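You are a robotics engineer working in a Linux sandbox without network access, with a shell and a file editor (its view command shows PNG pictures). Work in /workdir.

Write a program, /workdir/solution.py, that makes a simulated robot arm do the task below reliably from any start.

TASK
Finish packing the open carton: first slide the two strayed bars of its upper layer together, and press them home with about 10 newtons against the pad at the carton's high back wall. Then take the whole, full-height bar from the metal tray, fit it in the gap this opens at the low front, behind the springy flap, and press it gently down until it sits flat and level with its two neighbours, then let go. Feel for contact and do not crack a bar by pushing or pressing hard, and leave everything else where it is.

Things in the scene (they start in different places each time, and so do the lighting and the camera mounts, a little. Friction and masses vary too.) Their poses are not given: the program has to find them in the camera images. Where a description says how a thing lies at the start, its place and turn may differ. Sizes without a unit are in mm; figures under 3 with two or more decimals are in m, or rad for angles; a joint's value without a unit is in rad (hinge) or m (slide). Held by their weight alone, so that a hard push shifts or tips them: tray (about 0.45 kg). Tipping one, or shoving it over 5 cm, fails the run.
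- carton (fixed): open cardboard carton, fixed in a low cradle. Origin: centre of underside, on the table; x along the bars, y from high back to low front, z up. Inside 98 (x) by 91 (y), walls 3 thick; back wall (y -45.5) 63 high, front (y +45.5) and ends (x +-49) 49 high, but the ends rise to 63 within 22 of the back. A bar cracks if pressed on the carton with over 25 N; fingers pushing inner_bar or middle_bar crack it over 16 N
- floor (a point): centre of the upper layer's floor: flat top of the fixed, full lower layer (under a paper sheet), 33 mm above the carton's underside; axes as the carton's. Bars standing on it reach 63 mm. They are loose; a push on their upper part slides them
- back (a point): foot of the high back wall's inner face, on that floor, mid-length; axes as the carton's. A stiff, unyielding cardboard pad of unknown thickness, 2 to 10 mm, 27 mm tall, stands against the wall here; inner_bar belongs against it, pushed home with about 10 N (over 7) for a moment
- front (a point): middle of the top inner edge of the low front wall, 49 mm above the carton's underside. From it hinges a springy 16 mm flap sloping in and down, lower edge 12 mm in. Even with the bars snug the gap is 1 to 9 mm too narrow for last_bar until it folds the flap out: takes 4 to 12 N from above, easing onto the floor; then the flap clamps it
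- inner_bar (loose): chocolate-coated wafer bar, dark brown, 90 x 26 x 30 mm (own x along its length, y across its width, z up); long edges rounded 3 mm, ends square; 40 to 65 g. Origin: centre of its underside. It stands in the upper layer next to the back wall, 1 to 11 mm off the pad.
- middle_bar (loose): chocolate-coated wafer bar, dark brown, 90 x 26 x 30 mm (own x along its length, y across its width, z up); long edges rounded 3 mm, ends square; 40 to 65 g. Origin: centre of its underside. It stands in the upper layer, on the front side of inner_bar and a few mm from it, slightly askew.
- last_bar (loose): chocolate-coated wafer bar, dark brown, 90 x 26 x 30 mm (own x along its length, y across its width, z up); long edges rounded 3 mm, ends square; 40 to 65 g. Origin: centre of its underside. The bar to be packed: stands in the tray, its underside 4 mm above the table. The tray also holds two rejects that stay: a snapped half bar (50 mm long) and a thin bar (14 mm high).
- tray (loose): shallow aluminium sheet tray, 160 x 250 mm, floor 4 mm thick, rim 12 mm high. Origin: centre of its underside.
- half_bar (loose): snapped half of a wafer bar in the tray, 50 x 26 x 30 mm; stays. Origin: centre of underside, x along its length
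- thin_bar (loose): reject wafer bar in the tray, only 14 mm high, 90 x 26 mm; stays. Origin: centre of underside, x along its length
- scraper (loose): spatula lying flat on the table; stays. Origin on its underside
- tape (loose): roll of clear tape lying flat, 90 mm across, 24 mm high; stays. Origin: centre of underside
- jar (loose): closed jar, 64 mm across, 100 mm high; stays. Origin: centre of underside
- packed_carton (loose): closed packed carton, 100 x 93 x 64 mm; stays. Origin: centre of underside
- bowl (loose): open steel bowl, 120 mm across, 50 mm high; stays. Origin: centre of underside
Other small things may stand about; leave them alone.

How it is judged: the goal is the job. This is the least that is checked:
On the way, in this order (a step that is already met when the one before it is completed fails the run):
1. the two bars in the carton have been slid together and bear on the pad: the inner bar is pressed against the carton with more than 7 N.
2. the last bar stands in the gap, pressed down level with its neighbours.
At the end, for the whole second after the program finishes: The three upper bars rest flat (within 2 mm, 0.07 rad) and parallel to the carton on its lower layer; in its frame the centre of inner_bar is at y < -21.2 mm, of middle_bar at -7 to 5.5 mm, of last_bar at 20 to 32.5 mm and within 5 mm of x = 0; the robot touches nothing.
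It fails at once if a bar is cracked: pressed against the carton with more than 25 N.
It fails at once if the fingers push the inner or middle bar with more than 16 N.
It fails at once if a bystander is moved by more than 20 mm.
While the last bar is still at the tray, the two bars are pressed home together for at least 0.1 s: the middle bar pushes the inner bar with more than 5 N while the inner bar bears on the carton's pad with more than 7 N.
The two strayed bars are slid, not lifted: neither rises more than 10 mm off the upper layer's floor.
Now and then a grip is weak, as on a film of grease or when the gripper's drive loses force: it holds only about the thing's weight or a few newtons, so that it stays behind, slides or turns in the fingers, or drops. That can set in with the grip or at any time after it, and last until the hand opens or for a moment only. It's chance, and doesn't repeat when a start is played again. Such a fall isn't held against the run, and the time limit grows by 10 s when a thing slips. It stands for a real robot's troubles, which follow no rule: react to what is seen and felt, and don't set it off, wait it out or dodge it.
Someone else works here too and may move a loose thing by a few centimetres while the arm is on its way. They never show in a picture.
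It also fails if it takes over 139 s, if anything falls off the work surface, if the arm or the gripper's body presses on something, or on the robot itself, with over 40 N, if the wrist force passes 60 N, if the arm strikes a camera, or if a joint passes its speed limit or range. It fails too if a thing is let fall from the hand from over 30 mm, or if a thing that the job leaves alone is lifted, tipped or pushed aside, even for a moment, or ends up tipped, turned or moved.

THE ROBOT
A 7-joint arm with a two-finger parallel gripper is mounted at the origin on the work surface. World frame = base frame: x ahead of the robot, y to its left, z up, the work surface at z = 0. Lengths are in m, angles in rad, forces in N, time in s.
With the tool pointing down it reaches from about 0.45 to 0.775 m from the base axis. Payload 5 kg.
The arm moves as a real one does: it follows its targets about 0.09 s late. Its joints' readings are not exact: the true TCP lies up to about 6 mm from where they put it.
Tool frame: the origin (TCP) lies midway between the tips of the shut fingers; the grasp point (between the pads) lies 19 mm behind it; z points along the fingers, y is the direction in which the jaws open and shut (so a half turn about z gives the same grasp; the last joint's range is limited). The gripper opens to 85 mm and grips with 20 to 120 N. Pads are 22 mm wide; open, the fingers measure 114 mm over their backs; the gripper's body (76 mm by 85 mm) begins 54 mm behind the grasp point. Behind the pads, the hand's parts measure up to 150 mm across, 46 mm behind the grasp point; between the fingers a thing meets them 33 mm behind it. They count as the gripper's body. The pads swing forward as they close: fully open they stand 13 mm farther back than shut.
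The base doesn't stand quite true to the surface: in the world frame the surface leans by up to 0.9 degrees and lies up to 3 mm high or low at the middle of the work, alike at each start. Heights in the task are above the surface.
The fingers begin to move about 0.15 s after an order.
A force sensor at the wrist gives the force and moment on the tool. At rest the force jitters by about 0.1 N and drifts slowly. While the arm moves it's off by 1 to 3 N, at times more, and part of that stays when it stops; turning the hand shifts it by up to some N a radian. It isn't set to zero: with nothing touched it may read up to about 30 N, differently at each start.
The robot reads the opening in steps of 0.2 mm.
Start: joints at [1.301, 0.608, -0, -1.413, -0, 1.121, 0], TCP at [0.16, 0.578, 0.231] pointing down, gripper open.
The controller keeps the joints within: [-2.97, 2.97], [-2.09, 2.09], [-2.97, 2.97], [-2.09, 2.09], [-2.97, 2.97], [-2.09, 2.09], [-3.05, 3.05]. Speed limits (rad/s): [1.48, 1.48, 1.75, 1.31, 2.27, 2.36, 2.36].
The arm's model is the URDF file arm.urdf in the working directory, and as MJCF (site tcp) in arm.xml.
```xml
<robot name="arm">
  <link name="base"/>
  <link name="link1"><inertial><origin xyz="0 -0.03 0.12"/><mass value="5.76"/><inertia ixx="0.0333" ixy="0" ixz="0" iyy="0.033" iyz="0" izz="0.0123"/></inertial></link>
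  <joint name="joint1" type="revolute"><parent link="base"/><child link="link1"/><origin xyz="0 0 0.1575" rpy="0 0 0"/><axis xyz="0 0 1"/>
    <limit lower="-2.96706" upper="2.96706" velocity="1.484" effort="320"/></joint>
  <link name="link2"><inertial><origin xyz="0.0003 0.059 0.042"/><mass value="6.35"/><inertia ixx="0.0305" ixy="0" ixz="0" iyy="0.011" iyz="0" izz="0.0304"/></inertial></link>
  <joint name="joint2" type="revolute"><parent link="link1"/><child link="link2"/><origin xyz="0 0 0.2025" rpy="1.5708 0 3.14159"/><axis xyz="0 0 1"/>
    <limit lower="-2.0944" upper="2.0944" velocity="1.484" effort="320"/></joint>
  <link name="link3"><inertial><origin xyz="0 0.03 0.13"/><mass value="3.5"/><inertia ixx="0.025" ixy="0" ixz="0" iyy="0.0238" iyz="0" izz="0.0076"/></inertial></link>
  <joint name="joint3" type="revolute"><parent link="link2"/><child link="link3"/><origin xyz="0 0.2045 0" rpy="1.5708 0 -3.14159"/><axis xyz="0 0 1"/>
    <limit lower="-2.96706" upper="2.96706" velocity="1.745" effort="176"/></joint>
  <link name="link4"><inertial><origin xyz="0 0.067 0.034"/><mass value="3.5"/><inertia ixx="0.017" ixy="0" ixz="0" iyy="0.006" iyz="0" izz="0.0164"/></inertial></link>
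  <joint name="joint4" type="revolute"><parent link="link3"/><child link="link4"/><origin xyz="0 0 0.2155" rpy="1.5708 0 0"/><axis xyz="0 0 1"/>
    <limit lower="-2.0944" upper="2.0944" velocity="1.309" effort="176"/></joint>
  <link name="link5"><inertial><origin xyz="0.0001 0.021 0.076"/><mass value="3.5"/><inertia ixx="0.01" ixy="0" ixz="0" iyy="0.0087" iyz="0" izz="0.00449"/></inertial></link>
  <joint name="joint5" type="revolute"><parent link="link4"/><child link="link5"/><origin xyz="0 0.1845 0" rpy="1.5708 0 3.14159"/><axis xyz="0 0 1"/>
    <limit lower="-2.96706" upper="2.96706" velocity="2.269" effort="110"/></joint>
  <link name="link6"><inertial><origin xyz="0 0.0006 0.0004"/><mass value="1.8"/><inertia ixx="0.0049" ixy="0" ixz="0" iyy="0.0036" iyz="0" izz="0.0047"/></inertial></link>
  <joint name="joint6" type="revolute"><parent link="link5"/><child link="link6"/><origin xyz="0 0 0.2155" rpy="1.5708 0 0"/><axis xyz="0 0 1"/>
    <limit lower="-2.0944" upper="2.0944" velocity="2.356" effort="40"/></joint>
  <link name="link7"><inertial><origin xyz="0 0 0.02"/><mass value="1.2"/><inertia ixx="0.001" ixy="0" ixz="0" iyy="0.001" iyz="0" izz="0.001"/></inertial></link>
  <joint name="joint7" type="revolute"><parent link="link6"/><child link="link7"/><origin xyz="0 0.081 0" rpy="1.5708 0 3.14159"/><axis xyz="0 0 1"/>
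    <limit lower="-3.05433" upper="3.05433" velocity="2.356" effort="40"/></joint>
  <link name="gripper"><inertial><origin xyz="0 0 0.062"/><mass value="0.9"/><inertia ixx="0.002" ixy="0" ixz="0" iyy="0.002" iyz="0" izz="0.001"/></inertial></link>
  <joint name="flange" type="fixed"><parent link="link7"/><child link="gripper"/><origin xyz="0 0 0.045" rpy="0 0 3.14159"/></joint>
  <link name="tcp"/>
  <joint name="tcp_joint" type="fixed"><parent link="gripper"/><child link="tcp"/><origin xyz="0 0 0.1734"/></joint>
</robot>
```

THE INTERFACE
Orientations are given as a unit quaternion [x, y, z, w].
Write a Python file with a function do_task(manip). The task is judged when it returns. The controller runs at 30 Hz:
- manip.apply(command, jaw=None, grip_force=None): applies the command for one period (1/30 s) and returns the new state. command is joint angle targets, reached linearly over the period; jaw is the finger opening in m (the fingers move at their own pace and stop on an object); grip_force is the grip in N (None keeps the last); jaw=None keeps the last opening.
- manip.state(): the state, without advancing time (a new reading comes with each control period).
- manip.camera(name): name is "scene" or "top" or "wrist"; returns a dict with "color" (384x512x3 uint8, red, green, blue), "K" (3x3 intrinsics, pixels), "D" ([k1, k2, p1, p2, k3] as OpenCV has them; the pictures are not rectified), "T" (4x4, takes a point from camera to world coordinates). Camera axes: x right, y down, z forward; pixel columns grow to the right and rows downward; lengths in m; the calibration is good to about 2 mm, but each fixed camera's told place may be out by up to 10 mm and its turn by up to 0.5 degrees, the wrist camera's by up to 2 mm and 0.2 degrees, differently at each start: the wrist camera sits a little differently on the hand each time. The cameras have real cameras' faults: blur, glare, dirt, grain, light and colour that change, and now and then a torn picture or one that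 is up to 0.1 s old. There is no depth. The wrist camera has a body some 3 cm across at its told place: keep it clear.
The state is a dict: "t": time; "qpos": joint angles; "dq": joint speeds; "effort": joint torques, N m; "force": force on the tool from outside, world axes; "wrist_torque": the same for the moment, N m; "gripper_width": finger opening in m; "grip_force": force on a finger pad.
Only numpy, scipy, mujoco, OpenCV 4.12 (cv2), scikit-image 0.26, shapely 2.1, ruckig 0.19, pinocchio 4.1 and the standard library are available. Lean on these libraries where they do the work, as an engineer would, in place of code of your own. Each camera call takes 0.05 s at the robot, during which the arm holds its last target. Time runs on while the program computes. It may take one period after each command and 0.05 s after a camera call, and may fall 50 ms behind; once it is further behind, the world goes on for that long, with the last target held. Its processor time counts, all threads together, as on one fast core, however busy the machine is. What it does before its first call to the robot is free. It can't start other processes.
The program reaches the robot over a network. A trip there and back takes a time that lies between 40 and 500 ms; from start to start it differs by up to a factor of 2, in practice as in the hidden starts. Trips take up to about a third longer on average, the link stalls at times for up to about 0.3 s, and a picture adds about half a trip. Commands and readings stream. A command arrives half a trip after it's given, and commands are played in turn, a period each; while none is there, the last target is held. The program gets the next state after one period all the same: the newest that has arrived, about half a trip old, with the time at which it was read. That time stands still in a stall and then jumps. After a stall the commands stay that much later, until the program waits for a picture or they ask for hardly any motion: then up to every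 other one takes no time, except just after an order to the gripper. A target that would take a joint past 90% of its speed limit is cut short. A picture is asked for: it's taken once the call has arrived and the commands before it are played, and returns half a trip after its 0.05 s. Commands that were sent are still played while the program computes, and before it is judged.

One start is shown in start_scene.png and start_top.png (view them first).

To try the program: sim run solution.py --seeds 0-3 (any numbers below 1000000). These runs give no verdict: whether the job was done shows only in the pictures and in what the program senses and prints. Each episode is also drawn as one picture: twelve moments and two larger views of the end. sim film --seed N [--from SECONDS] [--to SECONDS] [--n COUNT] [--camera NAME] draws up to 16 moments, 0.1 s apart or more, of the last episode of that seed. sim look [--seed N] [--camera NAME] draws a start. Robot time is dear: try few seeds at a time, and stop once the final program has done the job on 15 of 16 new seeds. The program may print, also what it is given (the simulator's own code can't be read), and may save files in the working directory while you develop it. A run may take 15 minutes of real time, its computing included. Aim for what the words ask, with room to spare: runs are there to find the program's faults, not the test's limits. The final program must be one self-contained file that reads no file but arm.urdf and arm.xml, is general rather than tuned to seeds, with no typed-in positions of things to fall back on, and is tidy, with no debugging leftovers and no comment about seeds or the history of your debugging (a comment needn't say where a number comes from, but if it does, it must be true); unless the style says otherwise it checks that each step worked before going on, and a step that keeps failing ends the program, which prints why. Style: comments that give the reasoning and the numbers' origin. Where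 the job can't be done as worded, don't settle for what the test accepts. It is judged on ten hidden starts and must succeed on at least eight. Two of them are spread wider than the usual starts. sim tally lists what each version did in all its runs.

View /workdir/start_scene.png

View /workdir/start_top.png

```bash
cd /workdir; ls -la; cat arm.xml; sim --help; sim run --help; sim look --help; sim film --help; nproc; python -V
```

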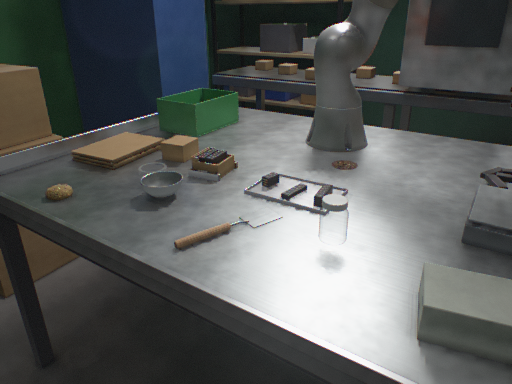

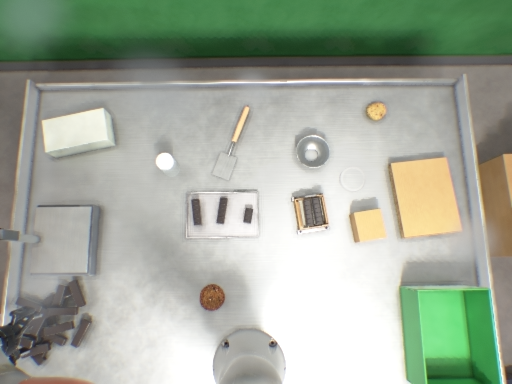

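```text
total 488
drwxr-xr-x  3 agent agent   4096 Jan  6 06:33 .
drwxr-xr-x 23 root  root    4096 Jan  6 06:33 ..
-rw-r--r--  1 agent agent   3293 Jan  1  1970 arm.urdf
-rw-r--r--  1 agent agent   2247 Jan  1  1970 arm.xml
drwxr-xr-x  2 agent agent   4096 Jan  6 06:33 pics
-rw-r--r--  1 agent agent 268490 Jan  1  1970 start_scene.png
-rw-r--r--  1 agent agent 204887 Jan  1  1970 start_top.png
<mujoco model="arm">
  <compiler angle="radian" eulerseq="XYZ"/>
  <worldbody>
    <body name="link1" pos="0 0 0.1575" euler="0 0 0">
      <joint name="joint1" axis="0 0 1" range="-2.96706 2.96706" armature="6.59"/>
      <inertial pos="0 -0.03 0.12" mass="5.76" fullinertia="0.0333 0.033 0.0123 0 0 0"/>
      <body name="link2" pos="0 0 0.2025" euler="1.5708 0 3.14159">
        <joint name="joint2" axis="0 0 1" range="-2.0944 2.0944" armature="6.58"/>
        <inertial pos="0.0003 0.059 0.042" mass="6.35" fullinertia="0.0305 0.011 0.0304 0 0 0"/>
        <body name="link3" pos="0 0.2045 0" euler="1.5708 0 -3.14159">
          <joint name="joint3" axis="0 0 1" range="-2.96706 2.96706" armature="3.12"/>
          <inertial pos="0 0.03 0.13" mass="3.5" fullinertia="0.025 0.0238 0.0076 0 0 0"/>
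          <body name="link4" pos="0 0 0.2155" euler="1.5708 0 0">
            <joint name="joint4" axis="0 0 1" range="-2.0944 2.0944" armature="3.12"/>
            <inertial pos="0 0.067 0.034" mass="3.5" fullinertia="0.017 0.006 0.0164 0 0 0"/>
            <body name="link5" pos="0 0.1845 0" euler="1.5708 0 3.14159">
              <joint name="joint5" axis="0 0 1" range="-2.96706 2.96706" armature="1.76"/>
              <inertial pos="0.0001 0.021 0.076" mass="3.5" fullinertia="0.01 0.0087 0.00449 0 0 0"/>
              <body name="link6" pos="0 0 0.2155" euler="1.5708 0 0">
                <joint name="joint6" axis="0 0 1" range="-2.0944 2.0944" armature="0.512"/>
                <inertial pos="0 0.0006 0.0004" mass="1.8" fullinertia="0.0049 0.0036 0.0047 0 0 0"/>
                <body name="link7" pos="0 0.081 0" euler="1.5708 0 3.14159">
                  <joint name="joint7" axis="0 0 1" range="-3.05433 3.05433" armature="0.504"/>
                  <inertial pos="0 0 0.02" mass="1.2" fullinertia="0.001 0.001 0.001 0 0 0"/>
                  <body name="gripper" pos="0 0 0.045" euler="0 0 3.14159">
                    <inertial pos="0 0 0.062" mass="0.9" diaginertia="0.002 0.002 0.001"/>
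                    <site name="tcp" pos="0 0 0.1734"/>
                  </body>
                </body>
              </body>
            </body>
          </body>
        </body>
      </body>
    </body>
  </worldbody>
</mujoco>usage: sim [-h] {run,look,film,tally} ...

positional arguments:
  {run,look,film,tally}

options:
  -h, --help            show this help message and exit
usage: sim run [-h] [--seeds SEEDS] [--film] program

positional arguments:
  program

options:
  -h, --help     show this help message and exit
  --seeds SEEDS
  --film
usage: sim look [-h] [--seed SEED] [--camera CAMERA]

options:
  -h, --help       show this help message and exit
  --seed SEED
  --camera CAMERA
usage: sim film [-h] [--seed SEED] [--from START] [--to STOP] [--n N]
                [--camera CAMERA]

options:
  -h, --help       show this help message and exit
  --seed SEED
  --from START
  --to STOP
  --n N
  --camera CAMERA
4
Python 3.13.15
```

```bash
cd /workdir; for s in 0 1 2 3 4 5 6 7; do sim look --seed $s --camera top; done; sim look --seed 0 --camera wrist; ls pics; sim tally
```

```text
picture: /workdir/pics/look_1.png
picture: /workdir/pics/look_2.png
picture: /workdir/pics/look_3.png
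picture: /workdir/pics/look_4.png
picture: /workdir/pics/look_5.png
picture: /workdir/pics/look_6.png
picture: /workdir/pics/look_7.png
picture: /workdir/pics/look_8.png
picture: /workdir/pics/look_9.png
look_1.png
look_2.png
look_3.png
look_4.png
look_5.png
look_6.png
look_7.png
look_8.png
look_9.png
no runs yet
```

```bash
cd /workdir; python -c "
import cv2,numpy as np
im=[cv2.imread(f'pics/look_{i}.png') for i in range(1,10)]
print([i.shape for i in im])
cv2.imwrite('m.png',np.vstack([np.hstack(im[i*3:i*3+3]) for i in range(3)]))"
```

View /workdir/m.png

```text
[(384, 512, 3), (384, 512, 3), (384, 512, 3), (384, 512, 3), (384, 512, 3), (384, 512, 3), (384, 512, 3), (384, 512, 3), (384, 512, 3)]
```

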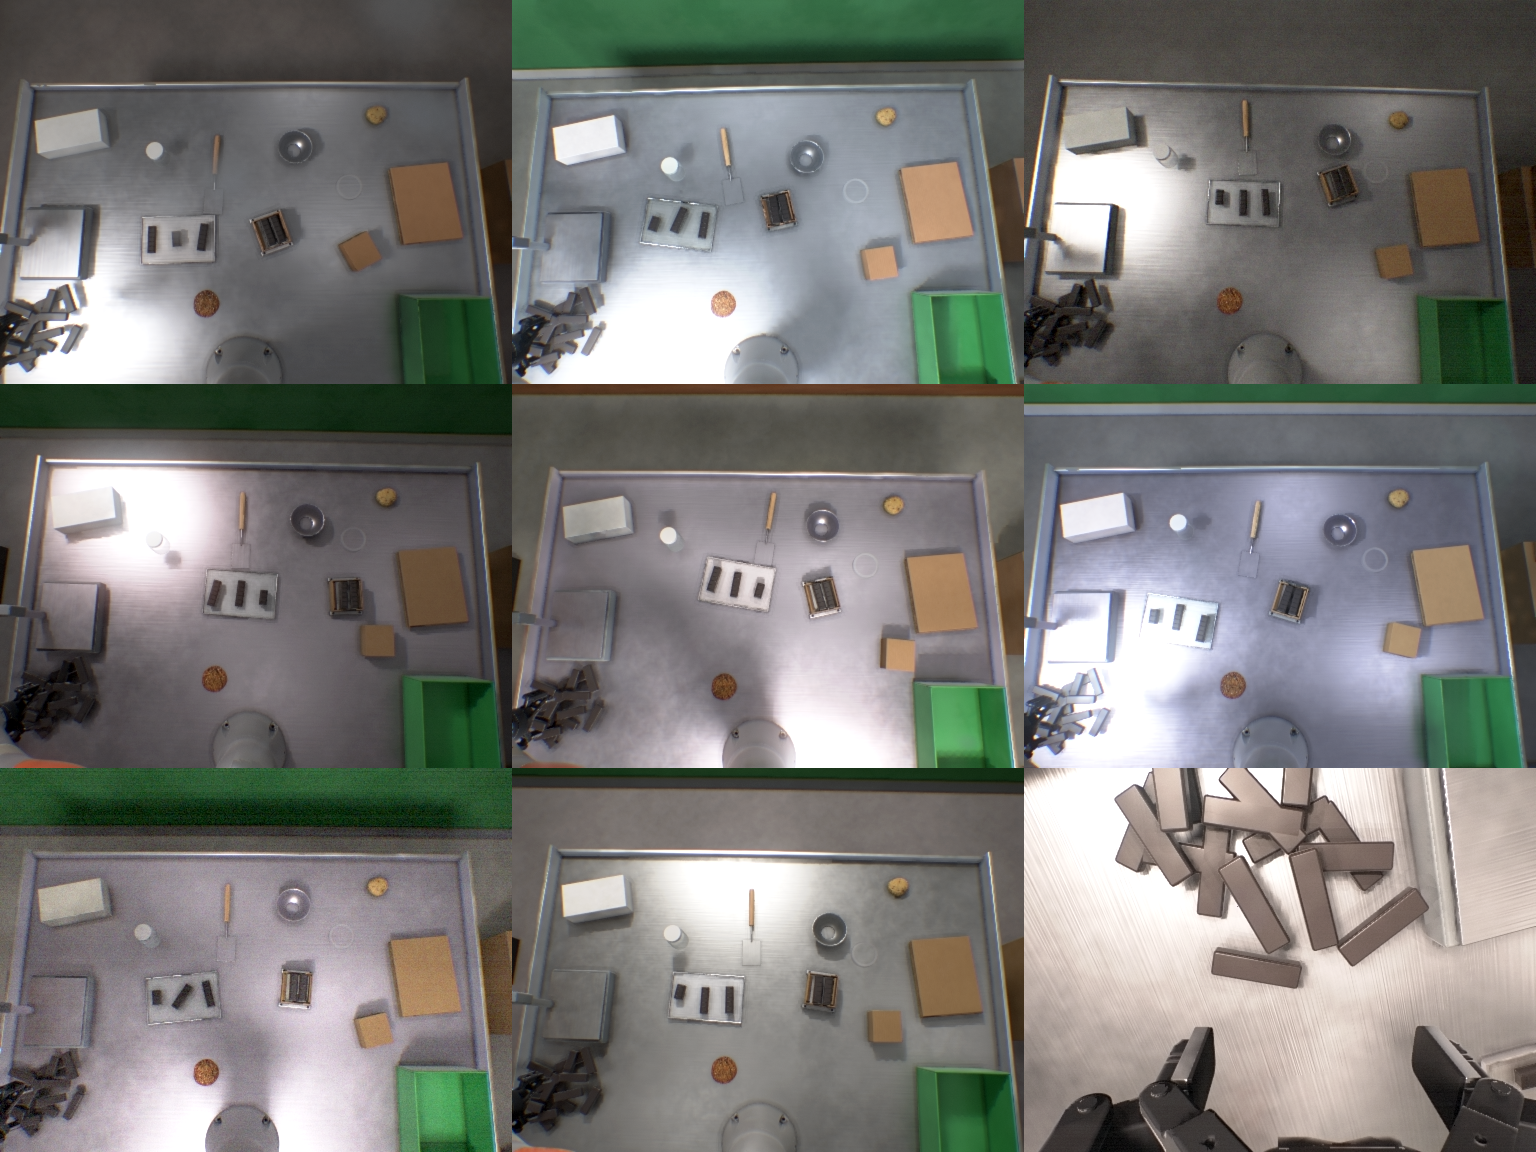

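```bash
cd /workdir; mkdir -p d; cat > probe.py <<'E'
import numpy as np, pickle, mujoco
def do_task(m):
    np.set_printoptions(precision=4,suppress=True)
    s=m.state(); print(s)
    out={'s':s}
    for n in ('top','scene','wrist'):
        c=m.camera(n); out[n]=c; print(n,c.keys(),c['K'],c['D'],c['T'],m.state()['t'],sep='\n')
    M=mujoco.MjModel.from_xml_path('arm.xml');d=mujoco.MjData(M);d.qpos[:]=s['qpos'];mujoco.mj_kinematics(M,d)
    T=np.eye(4);T[:3,:3]=d.site_xmat[0].reshape(3,3);T[:3,3]=d.site_xpos[0]
    print(T,np.linalg.inv(T)@out['wrist']['T'],sep='\n')
    for i in range(20):
        x=m.apply(s['qpos']); print(round(x['t'],3),x['force'],x['qpos'])
    pickle.dump(out,open('d/probe.pkl','wb'))
E
sim run probe.py --seeds 0
```

```text
seed 0: ran (3.85 s)
  peaks (forces smoothed over 0.04 s; joint_speed as a share of its limit): {'wrist_N': 0.03, 'joint_speed': 0.0}
  printed:
    {'t': 0.0, 'qpos': array([ 1.301 ,  0.6078,  0.    , -1.4132, -0.    ,  1.1206,  0.    ]), 'dq': array([-0.0026, -0.0011, -0.0023, -0.0006,  0.0011,  0.0028,  0.0004]), 'effort': array([ -0.8355, -58.3585,  -0.8795,  23.7138,  -0.695 ,   0.0537,
             0.057 ]), 'force': array([ 3.0232,  5.7724, -9.6663]), 'wrist_torque': array([ 0.1507, -0.1835, -0.0643]), 'grip_force': 0.0, 'gripper_width': 0.085511}
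    top
    dict_keys(['color', 'K', 'D', 'T'])
    [[348.6     0.    257.3  ]
     [  0.    347.664 198.612]
     [  0.      0.      1.   ]]
    [-0.0518  0.0537  0.0002  0.0013 -0.0175]
    [[-0.0102 -0.9853  0.1704  0.3742]
     [-0.9999  0.0115  0.0069 -0.0545]
     [-0.0088 -0.1703 -0.9854  1.185 ]
     [ 0.      0.      0.      1.    ]]
    0.4083
    scene
    dict_keys(['color', 'K', 'D', 'T'])
    [[391.672   0.    253.028]
     [  0.    391.672 173.652]
     [  0.      0.      1.   ]]
    [0. 0. 0. 0. 0.]
    [[-0.5681  0.3294 -0.7542  1.3965]
     [ 0.8225  0.2565 -0.5076  0.5385]
     [ 0.0263 -0.9087 -0.4167  0.5204]
     [ 0.      0.      0.      1.    ]]
    0.9667
    wrist
    dict_keys(['color', 'K', 'D', 'T'])
    [[346.208    0.     255.5   ]
     [  0.     350.0587 191.5   ]
     [  0.       0.       1.    ]]
    [-0.0766  0.06    0.      0.      0.    ]
    [[ 0.9642 -0.2524 -0.0816  0.1681]
     [-0.2653 -0.918  -0.2948  0.6567]
     [-0.0005  0.3059 -0.9521  0.374 ]
     [ 0.      0.      0.      1.    ]]
    1.5333
    [[ 0.2665  0.9638 -0.      0.1599]
     [ 0.9638 -0.2665 -0.      0.5783]
     [-0.     -0.     -1.      0.2313]
     [ 0.      0.      0.      1.    ]]
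    [[ 0.0013 -0.9521 -0.3059  0.0777]
     [ 1.      0.0014 -0.0001 -0.013 ]
     [ 0.0005 -0.3059  0.9521 -0.1427]
     [ 0.      0.      0.      1.    ]]
    1.567 [ 3.0583  5.7086 -9.6548] [ 1.301   0.6078 -0.     -1.4132 -0.      1.1206 -0.    ]
    1.592 [ 3.0724  5.7193 -9.5647] [ 1.301   0.6078 -0.     -1.4132  0.      1.1206 -0.    ]
    1.633 [ 2.945   5.6735 -9.5234] [ 1.301   0.6078 -0.     -1.4132 -0.      1.1206 -0.    ]
    1.658 [ 3.137   5.7756 -9.5576] [ 1.301   0.6078  0.     -1.4132 -0.      1.1206 -0.    ]
    1.7 [ 3.1339  5.6924 -9.7191] [ 1.301   0.6078  0.     -1.4132  0.      1.1206  0.    ]
    1.733 [ 2.939   5.7661 -9.7422] [ 1.301   0.6078 -0.     -1.4132 -0.      1.1206 -0.    ]
    1.75 [ 3.3255  5.8124 -9.8011] [ 1.301   0.6078  0.     -1.4132 -0.      1.1206 -0.    ]
    1.8 [ 3.1205  5.7741 -9.6311] [ 1.301   0.6078 -0.     -1.4132  0.      1.1206 -0.    ]
    1.825 [ 3.0877  5.7669 -9.5394] [ 1.301   0.6078 -0.     -1.4132 -0.      1.1206 -0.    ]
    1.867 [ 3.1078  5.7857 -9.5806] [ 1.301   0.6078 -0.     -1.4132 -0.      1.1206  0.    ]
    1.9 [ 3.1345  5.9457 -9.646 ] [ 1.301   0.6078 -0.     -1.4132  0.      1.1206 -0.    ]
    1.917 [ 3.0807  5.6879 -9.6007] [ 1.301   0.6078  0.     -1.4132 -0.      1.1206 -0.    ]
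    1.958 [ 3.0461  5.6834 -9.6648] [ 1.301   0.6078  0.     -1.4132 -0.      1.1206  0.    ]
    2.0 [ 3.0366  5.6246 -9.469 ] [ 1.301   0.6078  0.     -1.4132  0.      1.1206  0.    ]
    2.025 [ 2.946   5.924  -9.6918] [ 1.301   0.6078 -0.     -1.4132 -0.      1.1206  0.    ]
    2.058 [ 3.0773  5.8791 -9.6567] [ 1.301   0.6078  0.     -1.4132  0.      1.1206  0.    ]
    2.092 [ 3.1418  5.6598 -9.769 ] [ 1.301   0.6078  0.     -1.4132  0.      1.1206  0.    ]
    2.117 [ 3.0047  5.8352 -9.6416] [ 1.301   0.6078  0.     -1.4132 -0.      1.1206  0.    ]
    2.158 [ 2.9327  5.9172 -9.6402] [ 1.301   0.6078  0.     -1.4132 -0.      1.1206  0.    ]
    2.192 [ 2.9128  5.7124 -9.8097] [ 1.301   0.6078  0.     -1.4132 -0.      1.1206  0.    ]
seed 0 drawn, picture: /workdir/pics/film_1_0.png
1 run
```

```bash
cd /workdir; cat > rect.py <<'E'
import cv2,numpy as np,pickle
P=pickle.load(open('d/probe.pkl','rb'))['top']
def rect(img,z=0.04,res=0.001):
    xs=np.arange(0.75,0.35,-res);ys=np.arange(0.45,-0.45,-res)
    X,Y=np.meshgrid(xs,ys,indexing='ij');p=np.stack([X,Y,X*0+z],-1).reshape(-1,3)
    T=np.linalg.inv(P['T']);uv=cv2.projectPoints(p,cv2.Rodrigues(T[:3,:3])[0],T[:3,3],P['K'],P['D'])[0].reshape(*X.shape,2).astype('f4')
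    return cv2.remap(img,uv[...,0],uv[...,1],cv2.INTER_CUBIC)
im=[rect(cv2.imread(f'pics/look_{i}.png')) for i in range(1,9)]
cv2.imwrite('m.png',np.vstack([np.hstack(im[i*2:i*2+2]) for i in range(4)]))
E
python rect.py
```

View /workdir/m.png

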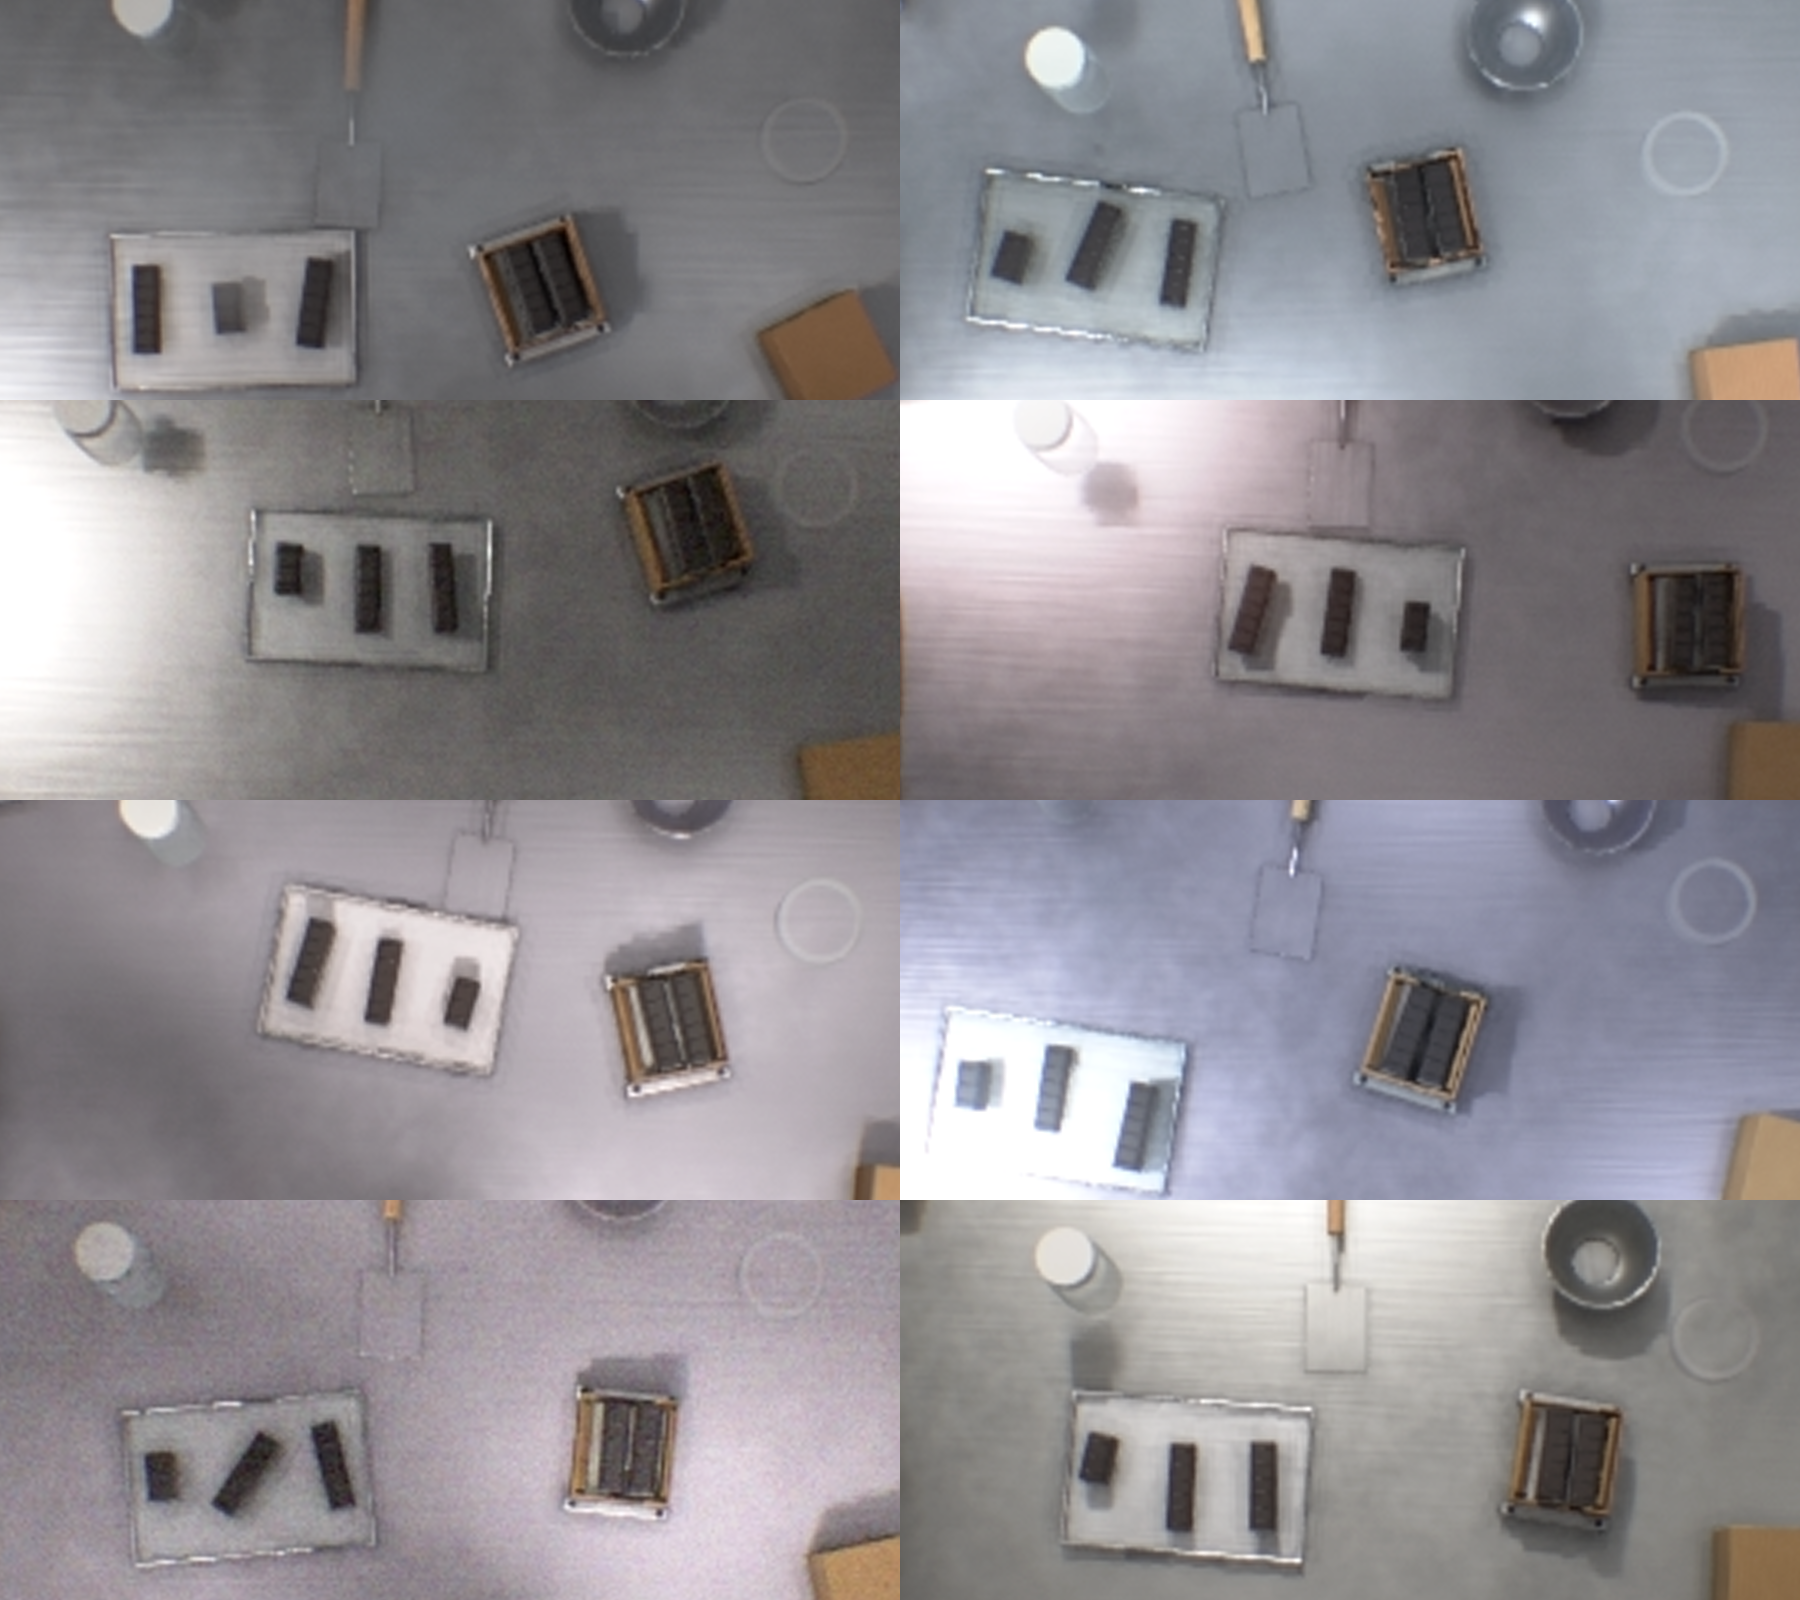

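```bash
cd /workdir; for s in $(seq 8 39); do sim look --seed $s --camera top >/dev/null; done
cat > base.py <<'E'
import cv2
import mujoco
import numpy as np
from ruckig import InputParameter, Ruckig, Trajectory
from scipy.spatial.transform import Rotation

cv2.setNumThreads(1)
MM = 1e-3
DT = 1 / 30

def rot_z(a):
    c, s = np.cos(a), np.sin(a)
    return np.array([[c, -s, 0], [s, c, 0], [0, 0, 1]])

class View:
    def __init__(self, shot):
        self.color, self.K, self.D, self.T = (np.asarray(shot[k]) for k in ("color", "K", "D", "T"))
        self.eye = self.T[:3, 3]
    def project(self, points):
        p = (points - self.eye) @ self.T[:3, :3]
        x, y = p[..., 0] / p[..., 2], p[..., 1] / p[..., 2]
        k1, k2, p1, p2, k3 = self.D
        r2 = x * x + y * y
        g = 1 + r2 * (k1 + r2 * (k2 + r2 * k3))
        u = x * g + 2 * p1 * x * y + p2 * (r2 + 2 * x * x)
        v = y * g + 2 * p2 * x * y + p1 * (r2 + 2 * y * y)
        return np.stack([self.K[0, 0] * u + self.K[0, 2], self.K[1, 1] * v + self.K[1, 2]], -1)
    def sample(self, image, points):
        uv = self.project(points).astype(np.float32)
        return cv2.remap(image, uv[..., 0], uv[..., 1], cv2.INTER_LINEAR, borderMode=cv2.BORDER_REPLICATE)

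class Arm:
    def __init__(self, manip):
        self.manip = manip
        self.model = mujoco.MjModel.from_xml_path("arm.xml")
        self.data = mujoco.MjData(self.model)
        self.state = manip.state()
        self.q = np.array(self.state["qpos"])
        self.pose = self.fk(self.q)
        self.log=[]
    def frame(self, q):
        self.data.qpos[:] = q
        mujoco.mj_kinematics(self.model, self.data)
        return self.data.site_xpos[0].copy(), self.data.site_xmat[0].reshape(3, 3).copy()
    def fk(self, q):
        p, R = self.frame(q)
        return np.r_[p, np.arctan2(R[1, 0], R[0, 0])]
    def ik(self, pose):
        goal = rot_z(pose[3]) @ np.diag([1., -1, -1])
        q, J = self.q.copy(), np.zeros((6, 7))
        free=[0,1,3,4,5,6]
        for _ in range(20):
            p, R = self.frame(q)
            err = np.r_[pose[:3] - p, Rotation.from_matrix(goal @ R.T).as_rotvec()]
            if np.abs(err).max() < 1e-6: break
            mujoco.mj_comPos(self.model, self.data)
            mujoco.mj_jacSite(self.model, self.data, J[:3], J[3:], 0)
            q[free] += np.linalg.solve(J[:, free], err)
        return q
    def send(self, pose, jaw=None, grip=None):
        self.pose = np.array(pose, float)
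        self.q = self.ik(self.pose)
        self.state = s= self.manip.apply(self.q, jaw=jaw, grip_force=grip)
        self.log.append(np.r_[s['t'],self.pose,self.fk(s['qpos']),s['force'],s['wrist_torque'],s['gripper_width'],s['grip_force']])
    def wait(self,t,**k):
        for _ in range(round(t/DT)): self.send(self.pose,**k)
    def move(self, goal, speed=0.3):
        start = self.pose; d=np.array(goal)-start
        L=max(np.linalg.norm(d[:3]),abs(d[3])*0.25,1e-6)
        inp = InputParameter(1)
        inp.current_position, inp.target_position = [0.], [L]
        inp.max_velocity, inp.max_acceleration, inp.max_jerk = [speed], [0.8], [5.]
        tr = Trajectory(1); Ruckig(1).calculate(inp, tr)
        for t in np.arange(DT, tr.duration + DT, DT):
            self.send(start + d * tr.at_time(min(t, tr.duration))[0][0] / L)
E
cat > coarse.py <<'E'
from base import *
def box_kernel(boxes, yaw, res, half):
    g = np.arange(-half, half + 1) * res
    X, Y = np.meshgrid(g, g, indexing="ij")
    x, y = np.cos(yaw) * X + np.sin(yaw) * Y, np.cos(yaw) * Y - np.sin(yaw) * X
    k = sum((x >= x0) & (x <= x1) & (y >= y0) & (y <= y1) for x0, x1, y0, y1 in np.array(boxes) * MM).astype(np.float32)
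    return k / k.sum()
def plan(view, z, xs, ys):
    X, Y = np.meshgrid(xs, ys, indexing="ij")
    rgb = view.sample(view.color, np.stack([X, Y, np.full_like(X, z)], -1)).astype(np.float32)
    L=np.log(rgb+10)
    return L.mean(-1), L[...,0]-L[...,2]
def sweep(view,z,score,res=0.003):
    xs, ys = np.arange(0.25, 0.9, res), np.arange(-0.65, 0.65, res)
    lum, warm = plan(view, z, xs, ys)
    yaws=np.radians(np.arange(-90,90,7.5))
    S=np.array([score(lum,warm,lambda img,*b: cv2.filter2D(img,-1,box_kernel(b,a,res,int(0.08/res)))) for a in yaws])
    best=S.max(0); r=np.hypot(*np.meshgrid(xs,ys,indexing='ij'))
    best[(r<0.38)|(r>0.82)]=-9
    out=[]
    for _ in range(4):
        i,j=np.unravel_index(best.argmax(),best.shape)
        out.append((xs[i],ys[j],yaws[S[:,i,j].argmax()],best[i,j]))
        cv2.circle(best,(int(j),int(i)),int(0.045/res),-9,-1)
    return np.array(out)
def carton_score(lum,warm,mean):
    core=(-40,40,-22,22)
    rim=[mean(warm,b) for b in ((-45,45,38,50),(-45,45,-50,-38))]
    return np.minimum(*rim)-np.maximum(mean(warm,core),mean(warm,(-50,50,58,70),(-50,50,-70,-58)))
def bar_score(lum,warm,mean):
    sides=[mean(lum,b) for b in ((-40,40,18,30),(-40,40,-30,-18),(52,62,-12,12),(-62,-52,-12,12))]
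    return np.min(sides,0)-np.max([mean(lum,b) for b in ((-42,-28,-9,9),(-28,28,-9,9),(28,42,-9,9))],0)
if __name__=='__main__':
    import pickle,time
    np.set_printoptions(precision=2,suppress=True,linewidth=200)
    P=pickle.load(open('d/probe.pkl','rb'))['top'];ims=[]
    for s in range(40):
        im=cv2.imread(f'pics/look_{s+1 if s<8 else s+2}.png');v=View({**P,'color':im[...,::-1].copy()})
        t=time.time();c=sweep(v,0.055,carton_score);b=sweep(v,0.025,bar_score)
        print(s,c[0],c[1,3].round(2),b[:,3],round(time.time()-t,2))
        for p,z,col in ((c[0],.055,(0,0,255)),(b[0],.025,(0,255,0)),(b[1],.025,(0,255,0))):
            cv2.circle(im,tuple(int(a) for a in v.project(np.r_[p[:2],z])),3,col,-1)
        ims.append(im[130:290,110:410])
    cv2.imwrite('m.png',np.vstack([np.hstack(ims[i*5:i*5+5]) for i in range(8)]))
E
python coarse.py
```

View /workdir/m.png

```text
0 [ 0.47 -0.09  0.39  0.35] 0.17 [0.84 0.61 0.29 0.28] 0.81
1 [ 0.54 -0.07  0.26  0.31] 0.15 [0.63 0.45 0.2  0.17] 0.79
2 [ 0.62 -0.24  0.26  0.34] 0.17 [0.8  0.6  0.53 0.34] 0.82
3 [ 0.53 -0.33  0.    0.25] 0.14 [0.92 0.51 0.49 0.28] 0.8
4 [ 0.52 -0.21  0.26  0.22] 0.12 [0.89 0.82 0.34 0.28] 0.82
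5 [ 0.52 -0.07 -0.26  0.31] 0.15 [0.36 0.27 0.24 0.2 ] 0.82
6 [ 0.5  -0.17 -0.13  0.2 ] 0.1 [0.83 0.8  0.17 0.16] 0.84
7 [ 0.49 -0.21 -0.13  0.31] 0.16 [0.76 0.66 0.51 0.38] 0.83
8 [ 0.66 -0.16 -0.39  0.22] 0.12 [0.86 0.8  0.41 0.35] 0.85
9 [ 0.6  -0.12  0.26  0.21] 0.11 [0.75 0.45 0.3  0.27] 0.82
10 [ 0.47 -0.26  0.    0.3 ] 0.15 [0.92 0.79 0.32 0.25] 0.83
11 [ 0.51 -0.31  0.26  0.21] 0.11 [0.43 0.38 0.2  0.15] 0.84
12 [ 0.49 -0.05 -0.26  0.23] 0.17 [0.87 0.8  0.43 0.22] 0.84
13 [ 0.57 -0.15 -0.13  0.22] 0.13 [0.75 0.49 0.41 0.3 ] 0.84
14 [ 0.46 -0.2  -0.26  0.13] 0.12 [0.85 0.72 0.42 0.37] 0.81
15 [ 0.63 -0.12  0.26  0.18] 0.12 [0.93 0.78 0.35 0.34] 0.81
16 [ 0.5  -0.23  0.13  0.3 ] 0.15 [0.7  0.65 0.4  0.29] 0.84
17 [ 0.57 -0.22 -0.13  0.3 ] 0.15 [0.93 0.72 0.46 0.36] 0.86
18 [ 0.45  0.27 -0.26  0.11] 0.11 [0.61 0.46 0.29 0.24] 0.85
19 [0.44 0.12 0.13 0.12] 0.08 [0.89 0.69 0.28 0.27] 0.88
20 [ 0.44 -0.18  0.    0.24] 0.12 [0.78 0.65 0.38 0.31] 0.88
21 [ 0.53 -0.16 -0.13  0.28] 0.14 [0.83 0.73 0.36 0.3 ] 0.89
22 [ 0.47 -0.31  0.13  0.22] 0.09 [0.3  0.23 0.14 0.14] 0.88
23 [ 0.57  0.04 -0.13  0.23] 0.16 [0.76 0.54 0.26 0.23] 0.88
24 [ 0.52 -0.19  0.13  0.25] 0.16 [1.   0.91 0.63 0.6 ] 0.87
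25 [ 0.52  0.13 -0.13  0.08] 0.08 [0.78 0.64 0.37 0.35] 0.86
26 [ 0.57 -0.23 -0.26  0.28] 0.15 [0.76 0.68 0.31 0.27] 0.86
27 [0.59 0.15 0.   0.14] 0.12 [0.85 0.68 0.29 0.27] 0.87
28 [ 0.54 -0.08 -0.13  0.17] 0.16 [0.8  0.64 0.35 0.33] 0.89
29 [ 0.47 -0.15  0.26  0.25] 0.15 [0.86 0.59 0.26 0.26] 0.86
30 [ 0.53 -0.28  0.26  0.22] 0.12 [0.86 0.67 0.53 0.28] 0.84
31 [ 0.55 -0.2   0.    0.15] 0.07 [0.7  0.67 0.26 0.23] 0.84
32 [ 0.61 -0.23 -0.26  0.24] 0.14 [0.56 0.47 0.19 0.16] 0.85
33 [ 0.51 -0.25 -0.26  0.33] 0.19 [0.89 0.83 0.31 0.25] 0.85
34 [ 0.57 -0.2   0.    0.26] 0.14 [1.   0.82 0.7  0.48] 0.86
35 [ 0.42 -0.27  0.    0.22] 0.13 [0.85 0.72 0.32 0.23] 0.89
36 [ 0.55 -0.14  0.13  0.25] 0.14 [0.78 0.71 0.35 0.29] 0.88
37 [ 0.59 -0.27  0.13  0.26] 0.16 [0.87 0.57 0.35 0.22] 0.87
38 [ 0.56 -0.14  0.26  0.3 ] 0.17 [0.82 0.63 0.4  0.32] 0.87
39 [0.51 0.26 0.13 0.15] 0.11 [1.   0.88 0.34 0.3 ] 0.89
```

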